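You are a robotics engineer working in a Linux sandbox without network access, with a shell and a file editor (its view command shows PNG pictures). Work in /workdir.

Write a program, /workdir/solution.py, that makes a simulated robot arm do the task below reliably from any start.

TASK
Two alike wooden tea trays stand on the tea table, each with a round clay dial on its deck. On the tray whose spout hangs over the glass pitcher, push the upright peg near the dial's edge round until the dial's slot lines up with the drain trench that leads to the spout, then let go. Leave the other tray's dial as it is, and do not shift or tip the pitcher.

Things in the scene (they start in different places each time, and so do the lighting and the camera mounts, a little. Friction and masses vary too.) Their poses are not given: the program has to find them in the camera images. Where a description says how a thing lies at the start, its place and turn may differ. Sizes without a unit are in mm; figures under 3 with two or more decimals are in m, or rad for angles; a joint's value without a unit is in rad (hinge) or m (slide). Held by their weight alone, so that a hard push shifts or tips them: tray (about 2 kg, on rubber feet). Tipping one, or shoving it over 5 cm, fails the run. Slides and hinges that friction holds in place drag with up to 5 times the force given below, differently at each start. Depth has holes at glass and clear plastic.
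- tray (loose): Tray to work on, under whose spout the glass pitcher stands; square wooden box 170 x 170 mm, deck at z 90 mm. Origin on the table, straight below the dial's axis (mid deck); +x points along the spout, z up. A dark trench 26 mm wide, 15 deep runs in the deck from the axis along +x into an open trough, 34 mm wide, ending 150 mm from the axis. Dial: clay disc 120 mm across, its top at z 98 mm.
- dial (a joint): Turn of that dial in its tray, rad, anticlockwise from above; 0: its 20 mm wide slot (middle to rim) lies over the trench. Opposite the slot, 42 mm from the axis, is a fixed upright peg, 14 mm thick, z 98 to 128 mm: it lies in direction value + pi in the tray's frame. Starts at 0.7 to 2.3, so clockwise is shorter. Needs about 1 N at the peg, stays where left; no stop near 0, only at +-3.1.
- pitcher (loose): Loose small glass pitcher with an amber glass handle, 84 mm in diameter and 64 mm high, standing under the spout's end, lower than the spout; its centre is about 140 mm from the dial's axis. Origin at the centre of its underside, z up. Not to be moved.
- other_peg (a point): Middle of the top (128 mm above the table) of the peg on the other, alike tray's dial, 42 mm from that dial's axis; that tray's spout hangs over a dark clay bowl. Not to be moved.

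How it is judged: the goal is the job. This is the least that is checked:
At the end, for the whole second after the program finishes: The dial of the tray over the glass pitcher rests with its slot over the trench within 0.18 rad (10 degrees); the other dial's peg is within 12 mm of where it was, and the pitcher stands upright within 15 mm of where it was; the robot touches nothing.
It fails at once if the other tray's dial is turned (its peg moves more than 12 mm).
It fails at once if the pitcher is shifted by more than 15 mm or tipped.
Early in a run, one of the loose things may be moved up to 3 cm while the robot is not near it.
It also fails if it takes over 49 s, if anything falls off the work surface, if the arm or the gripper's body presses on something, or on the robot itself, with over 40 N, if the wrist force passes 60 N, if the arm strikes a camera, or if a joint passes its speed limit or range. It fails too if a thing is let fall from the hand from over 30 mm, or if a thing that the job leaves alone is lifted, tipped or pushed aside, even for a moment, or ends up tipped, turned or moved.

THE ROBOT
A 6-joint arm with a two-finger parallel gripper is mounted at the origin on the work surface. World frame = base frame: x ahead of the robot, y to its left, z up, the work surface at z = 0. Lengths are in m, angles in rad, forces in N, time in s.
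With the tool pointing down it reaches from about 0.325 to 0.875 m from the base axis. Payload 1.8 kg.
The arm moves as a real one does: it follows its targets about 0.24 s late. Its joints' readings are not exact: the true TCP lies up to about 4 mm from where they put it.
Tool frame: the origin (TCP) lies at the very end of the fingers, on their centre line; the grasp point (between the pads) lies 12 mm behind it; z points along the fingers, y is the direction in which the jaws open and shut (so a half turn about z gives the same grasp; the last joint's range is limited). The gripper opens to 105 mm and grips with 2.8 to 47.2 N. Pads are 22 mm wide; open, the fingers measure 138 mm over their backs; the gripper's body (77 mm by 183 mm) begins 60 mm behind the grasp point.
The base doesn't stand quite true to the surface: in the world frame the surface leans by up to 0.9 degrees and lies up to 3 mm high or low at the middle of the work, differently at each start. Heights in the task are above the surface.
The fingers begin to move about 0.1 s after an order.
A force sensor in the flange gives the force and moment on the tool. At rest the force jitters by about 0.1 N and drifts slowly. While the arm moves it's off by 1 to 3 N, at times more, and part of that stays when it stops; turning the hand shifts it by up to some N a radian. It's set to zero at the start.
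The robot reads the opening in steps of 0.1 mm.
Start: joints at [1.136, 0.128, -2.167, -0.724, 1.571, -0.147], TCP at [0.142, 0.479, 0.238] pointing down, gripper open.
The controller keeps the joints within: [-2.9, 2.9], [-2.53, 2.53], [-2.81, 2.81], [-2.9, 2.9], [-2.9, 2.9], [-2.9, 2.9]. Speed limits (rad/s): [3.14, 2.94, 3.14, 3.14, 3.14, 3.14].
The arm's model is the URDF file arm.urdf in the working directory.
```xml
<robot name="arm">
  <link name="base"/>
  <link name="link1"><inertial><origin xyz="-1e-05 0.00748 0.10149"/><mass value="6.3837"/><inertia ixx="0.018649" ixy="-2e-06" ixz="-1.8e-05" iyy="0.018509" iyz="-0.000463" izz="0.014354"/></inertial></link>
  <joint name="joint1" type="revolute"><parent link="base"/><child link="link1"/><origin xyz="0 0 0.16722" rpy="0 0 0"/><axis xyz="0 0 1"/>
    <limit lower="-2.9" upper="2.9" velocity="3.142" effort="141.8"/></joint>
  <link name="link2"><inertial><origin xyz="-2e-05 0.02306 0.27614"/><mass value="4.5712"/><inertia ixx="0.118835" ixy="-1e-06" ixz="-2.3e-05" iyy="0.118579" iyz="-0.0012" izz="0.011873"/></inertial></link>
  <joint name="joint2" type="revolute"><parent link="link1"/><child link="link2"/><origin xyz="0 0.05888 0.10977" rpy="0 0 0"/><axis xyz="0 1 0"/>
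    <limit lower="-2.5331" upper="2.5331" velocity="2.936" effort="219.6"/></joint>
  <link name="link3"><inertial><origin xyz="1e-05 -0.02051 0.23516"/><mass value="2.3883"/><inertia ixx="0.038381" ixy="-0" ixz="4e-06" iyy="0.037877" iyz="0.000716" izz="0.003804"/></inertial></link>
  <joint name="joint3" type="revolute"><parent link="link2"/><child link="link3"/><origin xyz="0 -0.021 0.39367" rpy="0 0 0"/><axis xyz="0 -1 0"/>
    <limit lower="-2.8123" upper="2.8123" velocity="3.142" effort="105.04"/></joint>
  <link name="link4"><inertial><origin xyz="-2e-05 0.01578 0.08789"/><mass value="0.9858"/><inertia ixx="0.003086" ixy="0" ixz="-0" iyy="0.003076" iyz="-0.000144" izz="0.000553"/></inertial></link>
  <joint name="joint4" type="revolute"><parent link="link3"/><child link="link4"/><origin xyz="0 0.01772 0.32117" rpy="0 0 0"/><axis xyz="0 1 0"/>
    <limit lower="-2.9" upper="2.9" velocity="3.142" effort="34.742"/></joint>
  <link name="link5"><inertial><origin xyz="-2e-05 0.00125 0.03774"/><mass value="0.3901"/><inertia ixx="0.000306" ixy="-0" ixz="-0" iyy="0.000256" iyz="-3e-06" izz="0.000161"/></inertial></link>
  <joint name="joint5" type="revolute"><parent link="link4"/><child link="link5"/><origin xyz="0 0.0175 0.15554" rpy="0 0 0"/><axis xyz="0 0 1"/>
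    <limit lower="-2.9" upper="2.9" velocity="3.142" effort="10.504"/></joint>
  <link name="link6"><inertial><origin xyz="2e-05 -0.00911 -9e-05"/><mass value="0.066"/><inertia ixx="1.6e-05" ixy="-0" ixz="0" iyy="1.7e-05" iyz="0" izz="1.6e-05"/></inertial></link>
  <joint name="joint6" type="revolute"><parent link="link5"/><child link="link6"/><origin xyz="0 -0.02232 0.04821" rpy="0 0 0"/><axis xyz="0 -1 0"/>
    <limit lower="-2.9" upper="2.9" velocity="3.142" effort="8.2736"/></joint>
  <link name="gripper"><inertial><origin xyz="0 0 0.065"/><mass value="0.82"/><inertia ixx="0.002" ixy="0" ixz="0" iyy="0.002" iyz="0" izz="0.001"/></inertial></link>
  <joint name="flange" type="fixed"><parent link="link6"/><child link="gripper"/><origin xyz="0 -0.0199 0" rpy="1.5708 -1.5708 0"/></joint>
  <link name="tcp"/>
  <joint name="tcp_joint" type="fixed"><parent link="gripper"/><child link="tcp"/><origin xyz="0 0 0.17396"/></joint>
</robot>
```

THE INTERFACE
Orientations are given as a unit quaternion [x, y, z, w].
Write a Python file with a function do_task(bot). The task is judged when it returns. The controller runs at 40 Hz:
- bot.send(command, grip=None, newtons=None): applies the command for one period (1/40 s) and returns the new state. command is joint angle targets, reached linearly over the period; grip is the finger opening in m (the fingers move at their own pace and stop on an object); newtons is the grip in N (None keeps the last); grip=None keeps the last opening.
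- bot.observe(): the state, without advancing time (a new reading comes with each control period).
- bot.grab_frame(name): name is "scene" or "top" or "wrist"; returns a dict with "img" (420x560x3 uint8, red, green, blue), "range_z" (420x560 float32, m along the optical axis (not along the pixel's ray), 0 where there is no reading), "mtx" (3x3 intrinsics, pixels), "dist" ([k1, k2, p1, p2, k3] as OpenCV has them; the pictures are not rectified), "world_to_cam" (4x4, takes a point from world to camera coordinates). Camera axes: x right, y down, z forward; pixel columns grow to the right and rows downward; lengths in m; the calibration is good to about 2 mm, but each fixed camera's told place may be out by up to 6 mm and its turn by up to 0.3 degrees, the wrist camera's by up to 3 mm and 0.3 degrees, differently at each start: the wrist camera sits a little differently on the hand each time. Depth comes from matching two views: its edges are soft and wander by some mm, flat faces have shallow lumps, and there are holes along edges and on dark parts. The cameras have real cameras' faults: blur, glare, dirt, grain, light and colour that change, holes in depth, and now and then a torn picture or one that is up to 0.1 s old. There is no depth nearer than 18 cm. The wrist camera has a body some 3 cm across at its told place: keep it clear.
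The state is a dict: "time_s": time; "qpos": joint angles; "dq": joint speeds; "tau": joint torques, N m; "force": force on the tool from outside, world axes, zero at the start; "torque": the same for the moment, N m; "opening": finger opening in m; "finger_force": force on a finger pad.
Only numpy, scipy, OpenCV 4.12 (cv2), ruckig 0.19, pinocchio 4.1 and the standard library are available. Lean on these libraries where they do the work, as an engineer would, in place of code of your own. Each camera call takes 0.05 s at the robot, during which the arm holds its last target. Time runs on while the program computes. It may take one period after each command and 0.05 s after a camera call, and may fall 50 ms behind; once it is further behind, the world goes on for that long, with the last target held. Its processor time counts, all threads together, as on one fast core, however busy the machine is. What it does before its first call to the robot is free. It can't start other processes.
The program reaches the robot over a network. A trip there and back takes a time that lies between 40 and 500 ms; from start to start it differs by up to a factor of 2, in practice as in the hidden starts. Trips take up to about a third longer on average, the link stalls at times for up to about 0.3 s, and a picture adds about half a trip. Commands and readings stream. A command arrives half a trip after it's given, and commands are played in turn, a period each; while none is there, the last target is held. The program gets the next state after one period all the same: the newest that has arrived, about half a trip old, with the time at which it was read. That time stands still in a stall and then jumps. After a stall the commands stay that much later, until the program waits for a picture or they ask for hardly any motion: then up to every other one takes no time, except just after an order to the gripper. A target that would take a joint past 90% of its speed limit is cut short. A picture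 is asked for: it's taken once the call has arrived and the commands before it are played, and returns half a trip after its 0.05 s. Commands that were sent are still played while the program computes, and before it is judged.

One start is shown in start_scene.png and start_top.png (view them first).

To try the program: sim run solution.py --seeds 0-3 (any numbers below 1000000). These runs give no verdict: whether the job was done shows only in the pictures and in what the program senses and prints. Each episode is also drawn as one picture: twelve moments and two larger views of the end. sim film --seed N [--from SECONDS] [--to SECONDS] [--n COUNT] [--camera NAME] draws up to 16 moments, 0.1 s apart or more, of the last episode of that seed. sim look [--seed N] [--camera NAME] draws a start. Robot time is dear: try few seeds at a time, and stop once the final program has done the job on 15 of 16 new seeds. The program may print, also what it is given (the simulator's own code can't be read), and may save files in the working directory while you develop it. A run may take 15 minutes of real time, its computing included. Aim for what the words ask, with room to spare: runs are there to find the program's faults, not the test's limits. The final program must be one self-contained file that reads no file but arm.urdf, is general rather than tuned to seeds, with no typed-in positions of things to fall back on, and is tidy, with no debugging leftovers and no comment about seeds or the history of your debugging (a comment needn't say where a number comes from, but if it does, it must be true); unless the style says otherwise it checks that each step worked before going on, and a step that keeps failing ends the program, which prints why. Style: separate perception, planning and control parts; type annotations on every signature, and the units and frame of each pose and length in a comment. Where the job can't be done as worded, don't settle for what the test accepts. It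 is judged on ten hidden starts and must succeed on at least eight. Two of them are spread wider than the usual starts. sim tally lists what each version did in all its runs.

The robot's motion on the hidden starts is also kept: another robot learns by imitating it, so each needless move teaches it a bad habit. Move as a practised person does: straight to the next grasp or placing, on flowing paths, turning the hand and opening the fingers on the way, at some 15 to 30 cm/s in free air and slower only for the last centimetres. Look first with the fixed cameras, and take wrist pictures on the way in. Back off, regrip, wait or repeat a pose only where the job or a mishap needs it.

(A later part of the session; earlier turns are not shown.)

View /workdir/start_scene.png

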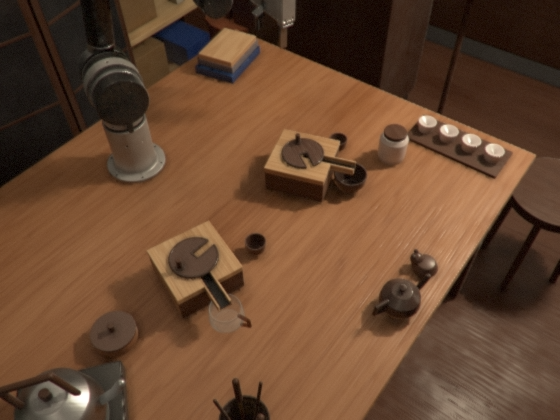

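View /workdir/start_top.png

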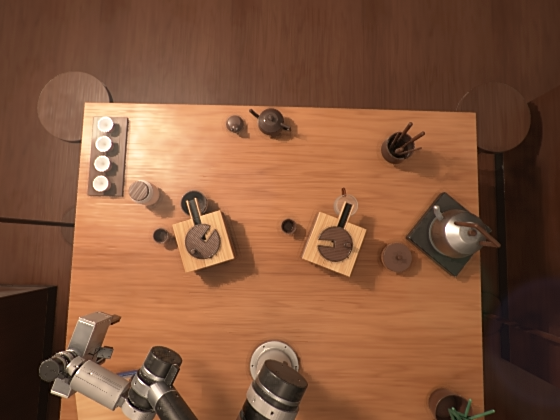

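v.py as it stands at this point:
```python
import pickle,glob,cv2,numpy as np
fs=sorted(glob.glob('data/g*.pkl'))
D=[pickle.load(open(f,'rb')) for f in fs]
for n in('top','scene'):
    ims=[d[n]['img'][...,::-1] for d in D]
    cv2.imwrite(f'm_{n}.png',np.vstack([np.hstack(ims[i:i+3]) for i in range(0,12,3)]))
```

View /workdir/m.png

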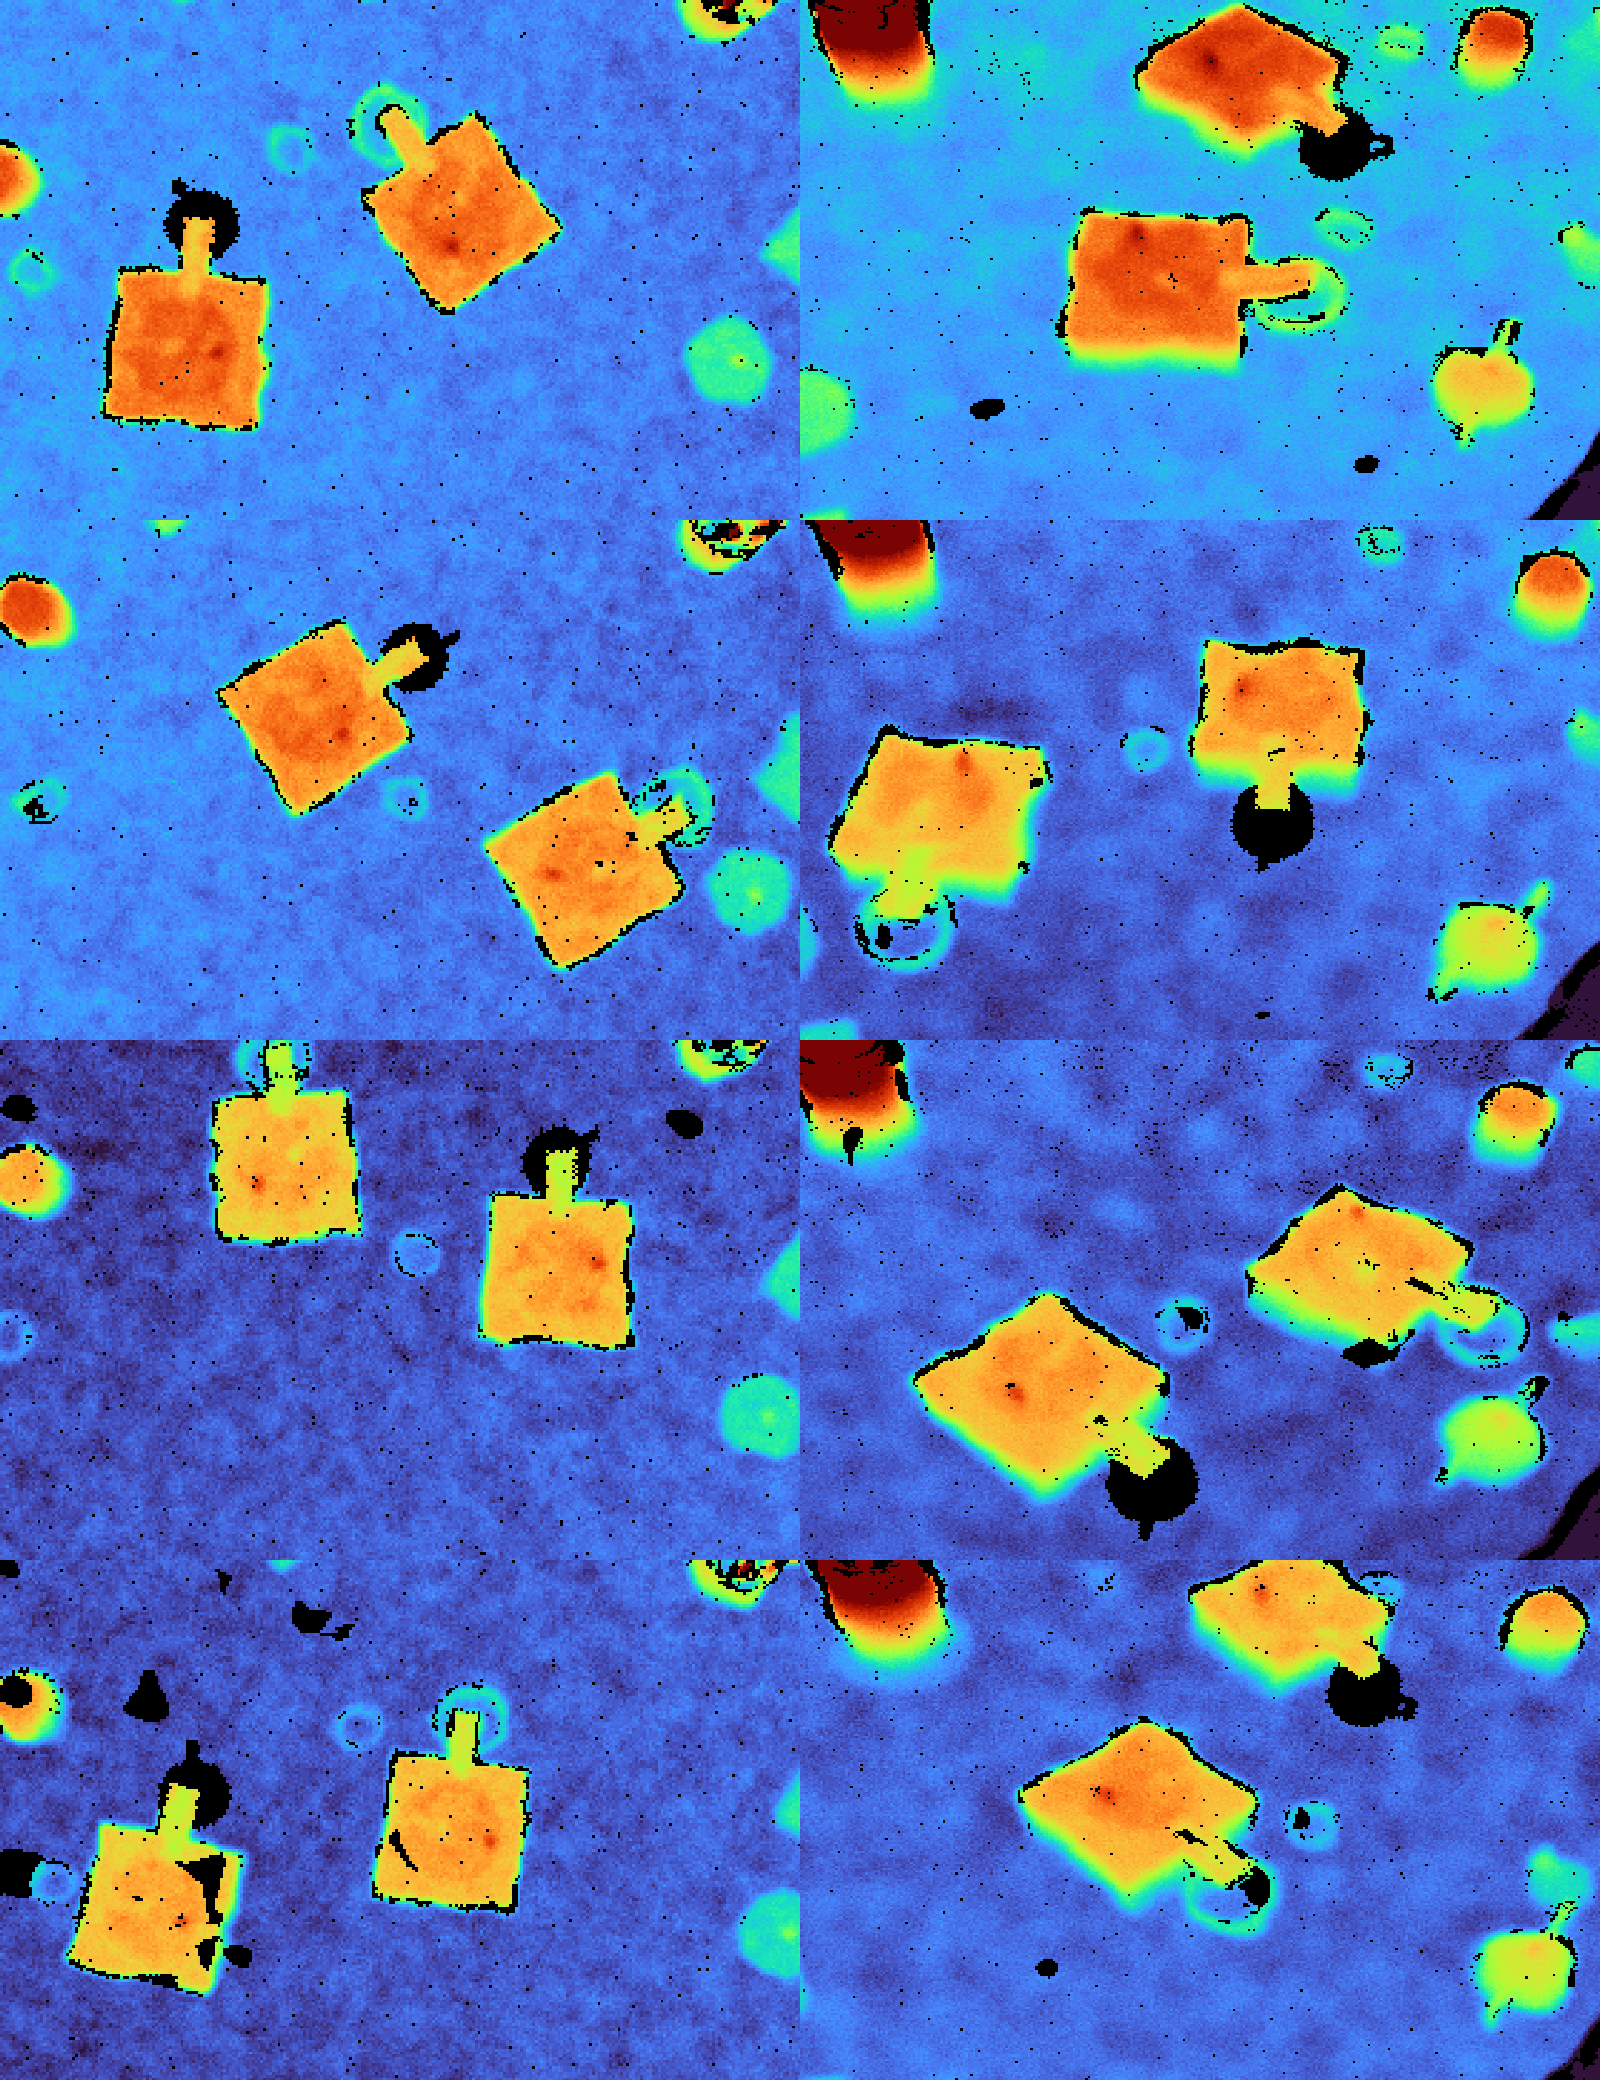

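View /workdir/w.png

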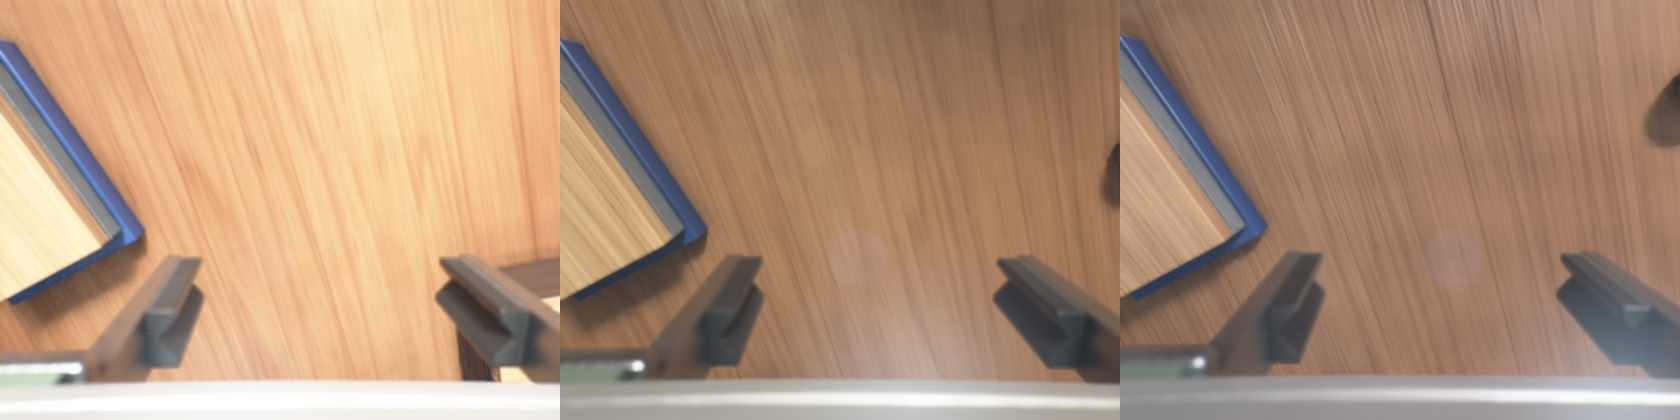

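```bash
cd /workdir; cat > solution.py <<'E'
"""Turn the dial of the tea tray over the glass pitcher until its slot lies over the trench."""
from __future__ import annotations

from dataclasses import dataclass, replace
from typing import Any, Callable

import cv2
import numpy as np
import pinocchio as pin
from ruckig import InputParameter, Ruckig, Trajectory
from scipy.ndimage import map_coordinates
from scipy.optimize import least_squares

Array = np.ndarray
cv2.setNumThreads(1)

DECK_HALF = 0.085
DECK_Z = 0.090
DIAL_RADIUS = 0.060
DIAL_Z = 0.098
SLOT_HALF = 0.010
TRENCH_HALF = 0.013
SPOUT_HALF = 0.017
SPOUT_END = 0.150
PEG_ORBIT = 0.042
PEG_RADIUS = 0.007
PEG_Z = 0.128
PITCHER_X = 0.140
PITCHER_RADIUS = 0.042
PITCHER_Z = 0.064
REACH = (0.325, 0.875)

class StepFailed(Exception):
    """A step of the job did not work; the message says why."""

def wrap(angle):
    return (angle + np.pi) % (2 * np.pi) - np.pi

def heading(angle):
    return np.stack([np.cos(angle), np.sin(angle), np.zeros_like(angle)], -1)

def turn(angle):
    return pin.rpy.rpyToMatrix(0.0, 0.0, float(angle))

@dataclass(frozen=True)
class Tray:
    origin: Array
    yaw: float
    dial: float = 0.0
    def to_world(self, points):
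        return points @ turn(self.yaw).T + self.origin

class View:
    def __init__(self, frame):
        self.matrix = np.asarray(frame["mtx"], float)
        self.distortion = np.asarray(frame["dist"], float)
        self.world_to_cam = np.asarray(frame["world_to_cam"], float)
        cam_to_world = np.linalg.inv(self.world_to_cam)
        self.eye = cam_to_world[:3, 3]
        depth = frame["range_z"]
        rows, cols = depth.shape
        camera_xy = np.dstack(cv2.initInverseRectificationMap(self.matrix, self.distortion, None, np.eye(3), (cols, rows), cv2.CV_32FC1))
        rays = np.dstack([camera_xy, np.ones_like(depth)])
        self.cloud = cv2.transform(rays * depth[..., None], cam_to_world[:3])
        self.cloud[depth <= 0] = np.nan
        self.rgb = frame["img"]

    def project(self, points):
        local = points @ self.world_to_cam[:3, :3].T + self.world_to_cam[:3, 3]
        xy = local[..., :2] / local[..., 2:]
        k1, k2, _, _, k3 = self.distortion
        r2 = np.minimum((xy ** 2).sum(-1, keepdims=True), 1.5)
        return xy * (1 + r2 * (k1 + r2 * (k2 + r2 * k3))) * np.diag(self.matrix)[:2] + self.matrix[:2, 2]

    def sample(self, image, points, order=1):
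        pixels = self.project(points)
        return map_coordinates(image, [pixels[..., 1], pixels[..., 0]], order=order, cval=np.nan, prefilter=False)

def table_plane(view):
    points = view.cloud[::6, ::6].reshape(-1, 3)
    points = points[(np.abs(points[:, 2]) < 0.04) & (np.hypot(points[:, 0], points[:, 1]) < REACH[1])]
    design = np.c_[points[:, :2], np.ones(len(points))]
    plane = np.array([0, 0, np.median(points[:, 2])])
    for band in (0.02, 0.01, 0.006):
        near = np.abs(design @ plane - points[:, 2]) < band
        plane = np.linalg.lstsq(design[near], points[near, 2], rcond=None)[0]
    return plane

def heights(view):
    a, b, c = table_plane(view)
    return view.cloud @ np.float32([-a, -b, 1]) - np.float32(c)

CELL = 0.004
def grid(xs, ys, z):
    x, y = np.meshgrid(xs, ys, indexing="ij")
    return np.dstack([x, y, np.full_like(x, z)])

def tray_template(yaw):
    ticks = np.arange(-40, 41) * CELL
    x, y, _ = np.moveaxis(grid(ticks, ticks, 0) @ turn(yaw), -1, 0)
    box = np.maximum(np.abs(x), np.abs(y)) - DECK_HALF
    spout = np.maximum(np.abs(x - SPOUT_END / 2) - SPOUT_END / 2, np.abs(y) - SPOUT_HALF)
    outside = np.minimum(box, spout)
    weight = np.clip(-outside / CELL, -1, 1) * (outside < 0.025)
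    return (weight / np.abs(weight).sum()).astype(np.float32)

YAWS = np.radians(np.arange(0, 360, 5))
TEMPLATES = np.stack([tray_template(yaw) for yaw in YAWS])

def deck_evidence(view, height, cells):
    seen = view.sample(height, cells, order=0)
    return np.nan_to_num(np.where((seen > 0.062) & (seen < 0.14), 1.0, np.where(seen <= 0.062, -1.0, 0.0))).astype(np.float32)

def match_trays(evidence, cells, count):
    half = TEMPLATES.shape[1] // 2
    blob = cv2.filter2D(evidence, -1, TEMPLATES.mean(0), borderType=cv2.BORDER_CONSTANT)
    padded = np.pad(evidence, half + 4)
    found = []
    for _ in range(count):
        i, j = np.unravel_index(blob.argmax(), blob.shape)
        blob[np.linalg.norm(cells - cells[i, j], axis=-1) < 2 * DECK_HALF] = -1
        patch = padded[i:i + 2 * half + 9, j:j + 2 * half + 9]
        scores = np.stack([cv2.matchTemplate(patch, t, cv2.TM_CCORR) for t in TEMPLATES])
        k, di, dj = np.unravel_index(scores.argmax(), scores.shape)
        origin = np.array([*(cells[i, j, :2] + CELL * np.array([di - 4, dj - 4])), 0.0])
        found.append((float(scores.max()), Tray(origin, wrap(YAWS[k]))))
    return sorted(found, key=lambda item: -item[0])

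def vessel_points(tray):
    ticks = np.arange(-PITCHER_RADIUS, PITCHER_RADIUS, 0.003)
    disc = grid(ticks, ticks, 0.75 * PITCHER_Z).reshape(-1, 3)
    disc = disc[(np.hypot(disc[:, 0], disc[:, 1]) < PITCHER_RADIUS) & ((np.abs(disc[:, 1]) > SPOUT_HALF) | (disc[:, 0] > SPOUT_END - PITCHER_X))]
    return tray.to_world(disc + [PITCHER_X, 0, 0])

def glassiness(view, tray):
    return float(np.isnan(view.sample(view.cloud[..., 2], vessel_points(tray), order=0)).mean())

def dial_scores(view, height, tray, angles):
    grey = cv2.cvtColor(view.rgb, cv2.COLOR_RGB2GRAY).astype(np.float32)
    along = np.linspace(0.018, 0.052, 10)[:, None, None] * heading(angles) + [0, 0, DIAL_Z - 0.004]
    slot = np.nanmean(view.sample(grey, tray.to_world(along)), 0)
    peg = np.nan_to_num(view.sample(np.nan_to_num(height, nan=DIAL_Z), tray.to_world(-PEG_ORBIT * heading(angles) + [0, 0, PEG_Z - 0.008])))
    return (slot - slot.mean()) / slot.std(), (peg - peg.mean()) / peg.std()
E
cat > t1.py <<'E'
import pickle,glob,time
from solution import *
D=[pickle.load(open(f,'rb')) for f in sorted(glob.glob('data/g*.pkl'))]
A=np.radians(np.arange(-180,180,3))
for d in D:
    t=time.process_time()
    V=[View(d[n]) for n in('top','scene')]; H=[heights(v) for v in V]
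    cells=grid(np.arange(0.1,0.95,CELL),np.arange(-.7,.7,CELL),DECK_Z)
    ev=np.mean([deck_evidence(v,h,cells) for v,h in zip(V,H)],0)
    F=match_trays(ev,cells,4)
    print('t %.2f'%(time.process_time()-t),[round(s,2) for s,_ in F],[table_plane(v).round(4) for v in V])
    for s,tr in F[:2]:
        print('   ',tr.origin.round(3),round(tr.yaw,2),[round(glassiness(v,tr),2) for v in V],[[float(A[x.argmax()].round(2)) for x in dial_scores(v,h,tr,A)] for v,h in zip(V,H)])
import pinocchio as pin
m=pin.buildModelFromUrdf('arm.urdf');dd=m.createData()
for d in D[:5]:
    pin.framesForwardKinematics(m,dd,d['s']['qpos']);T=dd.oMf[m.getFrameId('tcp')].homogeneous
    print((np.linalg.inv(T)@np.linalg.inv(d['wrist']['world_to_cam'])).round(4)[:3])
print(T.round(3))
E
OMP_NUM_THREADS=1 python3 t1.py
```

```text
t 1.00 [0.87, 0.77, 0.35, 0.14] [array([-0.001 ,  0.0098,  0.0084]), array([-0.0039,  0.0123,  0.0178])]
    [ 0.512 -0.088  0.   ] 0.61 [0.09, 0.14] [[-0.94, -0.99], [-0.94, -1.05]]
    [0.36  0.236 0.   ] -0.09 [0.79, 0.91] [[1.62, 1.62], [1.99, 0.94]]
t 1.00 [0.81, 0.79, 0.34, 0.11] [array([-0.0142,  0.0042,  0.    ]), array([-0.0104,  0.0027,  0.0024])]
    [0.544 0.172 0.   ] 0.44 [0.07, 0.12] [[-2.46, -2.2], [-2.15, -2.57]]
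    [ 0.54  -0.208  0.   ] 0.44 [0.8, 0.8] [[1.31, 1.05], [0.99, 1.05]]
t 0.94 [0.88, 0.85, 0.34, 0.13] [array([-0.011 , -0.0026,  0.006 ]), array([-0.0104, -0.0014,  0.0152])]
    [0.532 0.18  0.   ] -0.79 [0.07, 0.15] [[2.09, 2.15], [2.25, 2.15]]
    [ 0.448 -0.196  0.   ] 0.17 [0.79, 0.83] [[1.47, 1.47], [1.57, 1.26]]
t 0.95 [0.86, 0.85, 0.37, 0.12] [array([ 0.0144,  0.0012, -0.0082]), array([ 0.0163,  0.0027, -0.0144])]
    [ 0.552 -0.232  0.   ] 0.0 [0.88, 0.8] [[1.83, 1.78], [1.78, 1.62]]
    [0.572 0.152 0.   ] -0.44 [0.12, 0.15] [[0.99, 0.99], [0.94, 0.94]]
t 0.91 [0.87, 0.84, 0.38, 0.12] [array([0.0057, 0.0109, 0.0024]), array([ 0.0025,  0.0158, -0.0012])]
    [ 0.36 -0.24  0.  ] -1.05 [0.19, 0.19] [[-0.58, -0.37], [-0.58, -0.47]]
    [0.536 0.084 0.   ] -0.96 [0.89, 0.95] [[1.78, 1.88], [2.04, 1.52]]
t 0.90 [0.86, 0.84, 0.33, 0.11] [array([ 0.0105,  0.0113, -0.0072]), array([ 0.0037,  0.0123, -0.0014])]
    [ 0.568 -0.18   0.   ] 0.0 [0.87, 0.84] [[2.09, 1.78], [2.09, 1.83]]
    [0.468 0.212 0.   ] 0.61 [0.25, 0.09] [[0.58, 0.63], [0.63, 0.68]]
t 0.89 [0.86, 0.77, 0.36, 0.1] [array([-0.0059, -0.0011,  0.0022]), array([-0.003 , -0.0046, -0.0039])]
    [ 0.504 -0.26   0.   ] -0.26 [0.1, 0.08] [[-0.21, 0.42], [-0.99, 0.47]]
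    [0.52 0.18 0.  ] 0.17 [0.82, 0.75] [[1.73, 1.57], [1.47, 1.94]]
t 0.89 [0.88, 0.81, 0.33, 0.12] [array([-0.0101, -0.0013,  0.0104]), array([-0.0089,  0.0041,  0.0093])]
    [ 0.504 -0.128  0.   ] -0.09 [0.19, 0.22] [[1.68, 1.47], [1.62, 1.62]]
    [0.436 0.248 0.   ] -0.09 [0.79, 0.82] [[1.05, 1.05], [0.73, 0.94]]
t 0.94 [0.84, 0.83, 0.36, 0.11] [array([-0.0006,  0.0128,  0.0005]), array([-0.0032,  0.0102,  0.0033])]
    [0.552 0.172 0.   ] -0.17 [0.15, 0.21] [[0.99, 0.79], [0.89, 0.68]]
    [ 0.628 -0.252  0.   ] 0.09 [0.8, 0.85] [[1.62, 1.36], [1.52, 1.47]]
t 0.88 [0.86, 0.85, 0.32, 0.11] [array([-0.0098, -0.006 , -0.0006]), array([-0.0094, -0.0016,  0.0005])]
    [0.628 0.128 0.   ] 0.09 [0.22, 0.05] [[-0.84, -0.99], [-0.99, -0.94]]
    [ 0.496 -0.196  0.   ] -0.09 [0.89, 0.87] [[1.88, 1.78], [2.09, 1.78]]
t 0.89 [0.85, 0.75, 0.34, 0.11] [array([ 0.003 , -0.0061, -0.0059]), array([ 0.0031, -0.0052, -0.0027])]
    [ 0.44 -0.06  0.  ] -0.09 [0.15, 0.29] [[1.57, 1.31], [1.36, 1.47]]
    [0.352 0.296 0.   ] -0.17 [0.83, 0.83] [[1.68, 1.41], [1.41, 1.47]]
t 0.88 [0.87, 0.82, 0.35, 0.11] [array([-0.0123,  0.009 ,  0.0077]), array([-0.0067,  0.0071,  0.0085])]
    [ 0.436 -0.168  0.   ] 0.09 [0.34, 0.18] [[-1.78, -1.41], [-1.62, -1.62]]
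    [0.572 0.212 0.   ] -0.61 [0.88, 0.77] [[1.94, 1.73], [1.94, 1.83]]
[[-4.000e-04 -9.645e-01 -2.639e-01  7.190e-02]
 [ 1.000e+00 -4.000e-04 -1.000e-04 -1.820e-02]
 [ 0.000e+00 -2.639e-01  9.645e-01 -1.545e-01]]
[[-4.000e-04 -9.645e-01 -2.639e-01  7.190e-02]
 [ 1.000e+00 -4.000e-04 -1.000e-04 -1.820e-02]
 [ 0.000e+00 -2.639e-01  9.645e-01 -1.545e-01]]
[[-4.000e-04 -9.645e-01 -2.639e-01  7.190e-02]
 [ 1.000e+00 -4.000e-04 -1.000e-04 -1.820e-02]
 [ 0.000e+00 -2.639e-01  9.645e-01 -1.545e-01]]
[[-4.000e-04 -9.645e-01 -2.639e-01  7.190e-02]
 [ 1.000e+00 -4.000e-04 -1.000e-04 -1.820e-02]
 [ 0.000e+00 -2.639e-01  9.645e-01 -1.545e-01]]
[[-4.000e-04 -9.645e-01 -2.639e-01  7.190e-02]
 [ 1.000e+00 -4.000e-04 -1.000e-04 -1.820e-02]
 [ 0.000e+00 -2.639e-01  9.645e-01 -1.545e-01]]
[[ 0.284  0.959 -0.001  0.142]
 [ 0.959 -0.284 -0.002  0.479]
 [-0.002 -0.    -1.     0.238]
 [ 0.     0.     0.     1.   ]]
```

```bash
cd /workdir; cp solution.py proto.py; cat >> proto.py <<'E'

class Kin:
    def __init__(self):
        self.model = pin.buildModelFromUrdf("arm.urdf"); self.data = self.model.createData(); self.tcp = self.model.getFrameId("tcp")
    def pose(self, q):
        pin.framesForwardKinematics(self.model, self.data, q); T=self.data.oMf[self.tcp]
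        return np.r_[T.translation, q[0]-q[5]]
    def solve(self, pose, q):
        goal = pin.SE3(turn(pose[3]) @ np.diag([1., -1, -1]), pose[:3])
        for _ in range(20):
            pin.framesForwardKinematics(self.model, self.data, q)
            e = pin.log6(self.data.oMf[self.tcp].actInv(goal)).vector
            if np.abs(e).max() < 1e-5: return q
            q = q + np.linalg.solve(pin.computeFrameJacobian(self.model, self.data, q, self.tcp), e)
        raise StepFailed
K=Kin()
def do_task(bot):
    import pickle,time
    out={}
    s=bot.observe(); q=s['qpos']
    for n in('top','scene'): out[n]=bot.grab_frame(n)
    V=[View(out[n]) for n in('top','scene')]; H=[heights(v) for v in V]
    cells=grid(np.arange(0.1,0.95,CELL),np.arange(-.7,.7,CELL),DECK_Z)
    ev=np.mean([deck_evidence(v,h,cells) for v,h in zip(V,H)],0)
    tr=max([t for _,t in match_trays(ev,cells,2)],key=lambda t:sum(glassiness(v,t) for v in V))
    A=np.radians(np.arange(-180,180,3))
    dial=A[sum(sum(dial_scores(v,h,tr,A)) for v,h in zip(V,H)).argmax()]
    peg=tr.to_world(-PEG_ORBIT*heading(dial))
    az=np.arctan2(peg[1],peg[0])
    goal=np.r_[peg[:2],0.19,min(tr.yaw+dial-0.4,az+2.6)]
    a=K.pose(q)
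    pol=lambda p:np.r_[np.hypot(p[0],p[1]),np.arctan2(p[1],p[0]),p[2:]]
    log=[]
    for u in np.linspace(0,1,130):
        u=u**3*(10-15*u+6*u*u); p=pol(a)*(1-u)+pol(goal)*u
        q=K.solve(np.r_[p[0]*np.cos(p[1]),p[0]*np.sin(p[1]),p[2:]],q)
        log.append((q,bot.send(q,grip=0.044,newtons=30)))
    out['w']=[];out['st']=[]
    for i in range(3):
        out['w'].append(bot.grab_frame('wrist')); out['st'].append(bot.observe())
    out['log']=log; out['tray']=(tr.origin,tr.yaw,dial)
    pickle.dump(out,open(f'data/h{time.time_ns()}.pkl','wb'))
    print(out['tray'],q)
E
sim run proto.py --seeds 12-19
cat > v3.py <<'E'
import pickle,glob
from proto import *
D=[pickle.load(open(f,'rb')) for f in sorted(glob.glob('data/h*.pkl'))]
ims=[];dm=[]
for d in D:
    f=d['w'][1]; ims.append(f['img'][...,::-1]); z=np.nan_to_num(View(f).cloud[...,2])
    c=cv2.applyColorMap(np.clip((z-.06)/.08*255,0,255).astype(np.uint8),cv2.COLORMAP_TURBO); c[f['range_z']==0]=0; dm.append(c)
    print([ (1000*(View(w).eye-View(d['w'][2]).eye)).round(1) for w in d['w'][:2]],[round(s['time_s']-d['log'][-1][1]['time_s'],2) for s in d['st']], 1000*(K.pose(d['st'][2]['qpos'])-K.pose(d['log'][-1][0])).round(4))
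ims.append(ims[0]*0);dm.append(ims[0]*0)
cv2.imwrite('w.png',np.vstack([np.hstack(ims[i:i+3]) for i in (0,3,6)]))
cv2.imwrite('m.png',np.vstack([np.hstack(dm[i:i+3]) for i in (0,3,6)]))
E
python3 v3.py
```

View /workdir/w.png

View /workdir/m.png

```text
seed 12: ran (7.19 s, 0.94 s of it while the program computed)
  peaks (forces smoothed over 0.04 s; joint_speed as a share of its limit): {'wrist_N': 0.73, 'joint_speed': 0.32}
  printed:
    (array([0.464, 0.124, 0.   ]), np.float64(0.17453292519943275), np.float64(2.199114857512855)) [ 0.04379253  0.24591087 -2.23019372 -0.9053117   1.57079762 -1.92985575]
seed 13: ran (7.02 s, 0.88 s of it while the program computed)
  peaks (forces smoothed over 0.04 s; joint_speed as a share of its limit): {'wrist_N': 0.53, 'joint_speed': 0.29}
  printed:
    (array([ 0.632, -0.176,  0.   ]), np.float64(-0.08726646259971638), np.float64(0.9424777960769379)) [-0.44559401  0.5097381  -1.79212629 -0.73107095  1.57079405 -0.90081283]
seed 14: ran (6.33 s, 0.53 s of it while the program computed)
  peaks (forces smoothed over 0.04 s; joint_speed as a share of its limit): {'wrist_N': 0.53, 'joint_speed': 0.36}
  printed:
    (array([ 0.648, -0.112,  0.   ]), np.float64(0.43633231299858233), np.float64(1.7802358370342162)) [-0.31921091  0.60861374 -1.60993891 -0.64775942  1.57079829 -2.13578028]
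seed 15: ran (7.14 s, 0.69 s of it while the program computed)
  peaks (forces smoothed over 0.04 s; joint_speed as a share of its limit): {'wrist_N': 0.39, 'joint_speed': 0.18}
  printed:
    (array([0.52 , 0.176, 0.   ]), np.float64(-0.08726646259971638), np.float64(1.0471975511965976)) [ 0.13591113  0.27082101 -2.19274688 -0.89277307  1.57079298 -0.42402696]
seed 16: ran (7.2 s, 0.68 s of it while the program computed)
  peaks (forces smoothed over 0.04 s; joint_speed as a share of its limit): {'wrist_N': 0.33, 'joint_speed': 0.16}
  printed:
    (array([0.488, 0.228, 0.   ]), np.float64(0.17453292519943275), np.float64(1.0471975511965976)) [ 0.23494164  0.25900595 -2.2106304  -0.89884205  1.57079327 -0.58679463]
seed 17: ran (7.99 s, 1.33 s of it while the program computed)
  peaks (forces smoothed over 0.04 s; joint_speed as a share of its limit): {'wrist_N': 0.38, 'joint_speed': 0.19}
  printed:
    (array([0.528, 0.18 , 0.   ]), np.float64(0.08726646259971638), np.float64(1.6231562043547265)) [ 0.12074682  0.34072444 -2.08272146 -0.85265298  1.57079496 -1.18967939]
seed 18: ran (7.57 s, 1.42 s of it while the program computed)
  peaks (forces smoothed over 0.04 s; joint_speed as a share of its limit): {'wrist_N': 0.57, 'joint_speed': 0.37}
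  printed:
    (array([ 0.352, -0.268,  0.   ]), np.float64(-0.9599310885968819), np.float64(1.7802358370342162)) [-0.91262836  0.1133619  -2.41123992 -0.95380907  1.57079546 -1.33294075]
seed 19: ran (6.62 s, 0.69 s of it while the program computed)
  peaks (forces smoothed over 0.04 s; joint_speed as a share of its limit): {'wrist_N': 1.55, 'joint_speed': 0.36}
  printed:
    (array([ 0.408, -0.288,  0.   ]), np.float64(-0.3490658503988655), np.float64(1.413716694115407)) [-0.84238053  0.25083054 -2.2228771  -0.90291498  1.57079609 -1.50703789]
seed 12 drawn, picture: /workdir/pics/film_20_12.png
seed 13 drawn, picture: /workdir/pics/film_20_13.png
seed 14 drawn, picture: /workdir/pics/film_20_14.png
seed 15 drawn, picture: /workdir/pics/film_20_15.png
seed 16 drawn, picture: /workdir/pics/film_20_16.png
seed 17 drawn, picture: /workdir/pics/film_20_17.png
seed 18 drawn, picture: /workdir/pics/film_20_18.png
seed 19 drawn, picture: /workdir/pics/film_20_19.png
8 run
[array([-1.5,  4.1,  0.5]), array([-0.1,  0.3,  0.1])] [0.38, 0.76, 1.14] [-0.  0.  0.  0.]
[array([-0. ,  4.5,  2.3]), array([0. , 0.4, 0.3])] [0.45, 0.76, 1.07] [0.  0.  0.  0.1]
[array([1.1, 6.6, 0.8]), array([0.1, 0.7, 0.2])] [0.33, 0.63, 0.94] [0.  0.1 0.  0.1]
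[array([0.5, 6.6, 1.1]), array([0.1, 0.9, 0.3])] [0.26, 0.51, 0.76] [0.1 0.2 0.1 0.2]
[array([ 4.8,  4.7, -0.4]), array([ 0.5,  0.5, -0.1])] [0.49, 0.76, 1.03] [0.1 0.1 0.1 0.2]
[array([-1.3,  3.5,  0.3]), array([-0.1,  0.3,  0.1])] [0.42, 0.94, 1.32] [-0.  0. -0.  0.]
[array([-1.6,  3.4,  0.4]), array([-0.1,  0.2,  0.1])] [0.39, 0.8, 1.2] [0. 0. 0. 0.]
[array([4.9, 5.5, 3. ]), array([0.6, 0.6, 0.4])] [0.4, 0.66, 0.88] [0.2 0.1 0.1 0.3]
```

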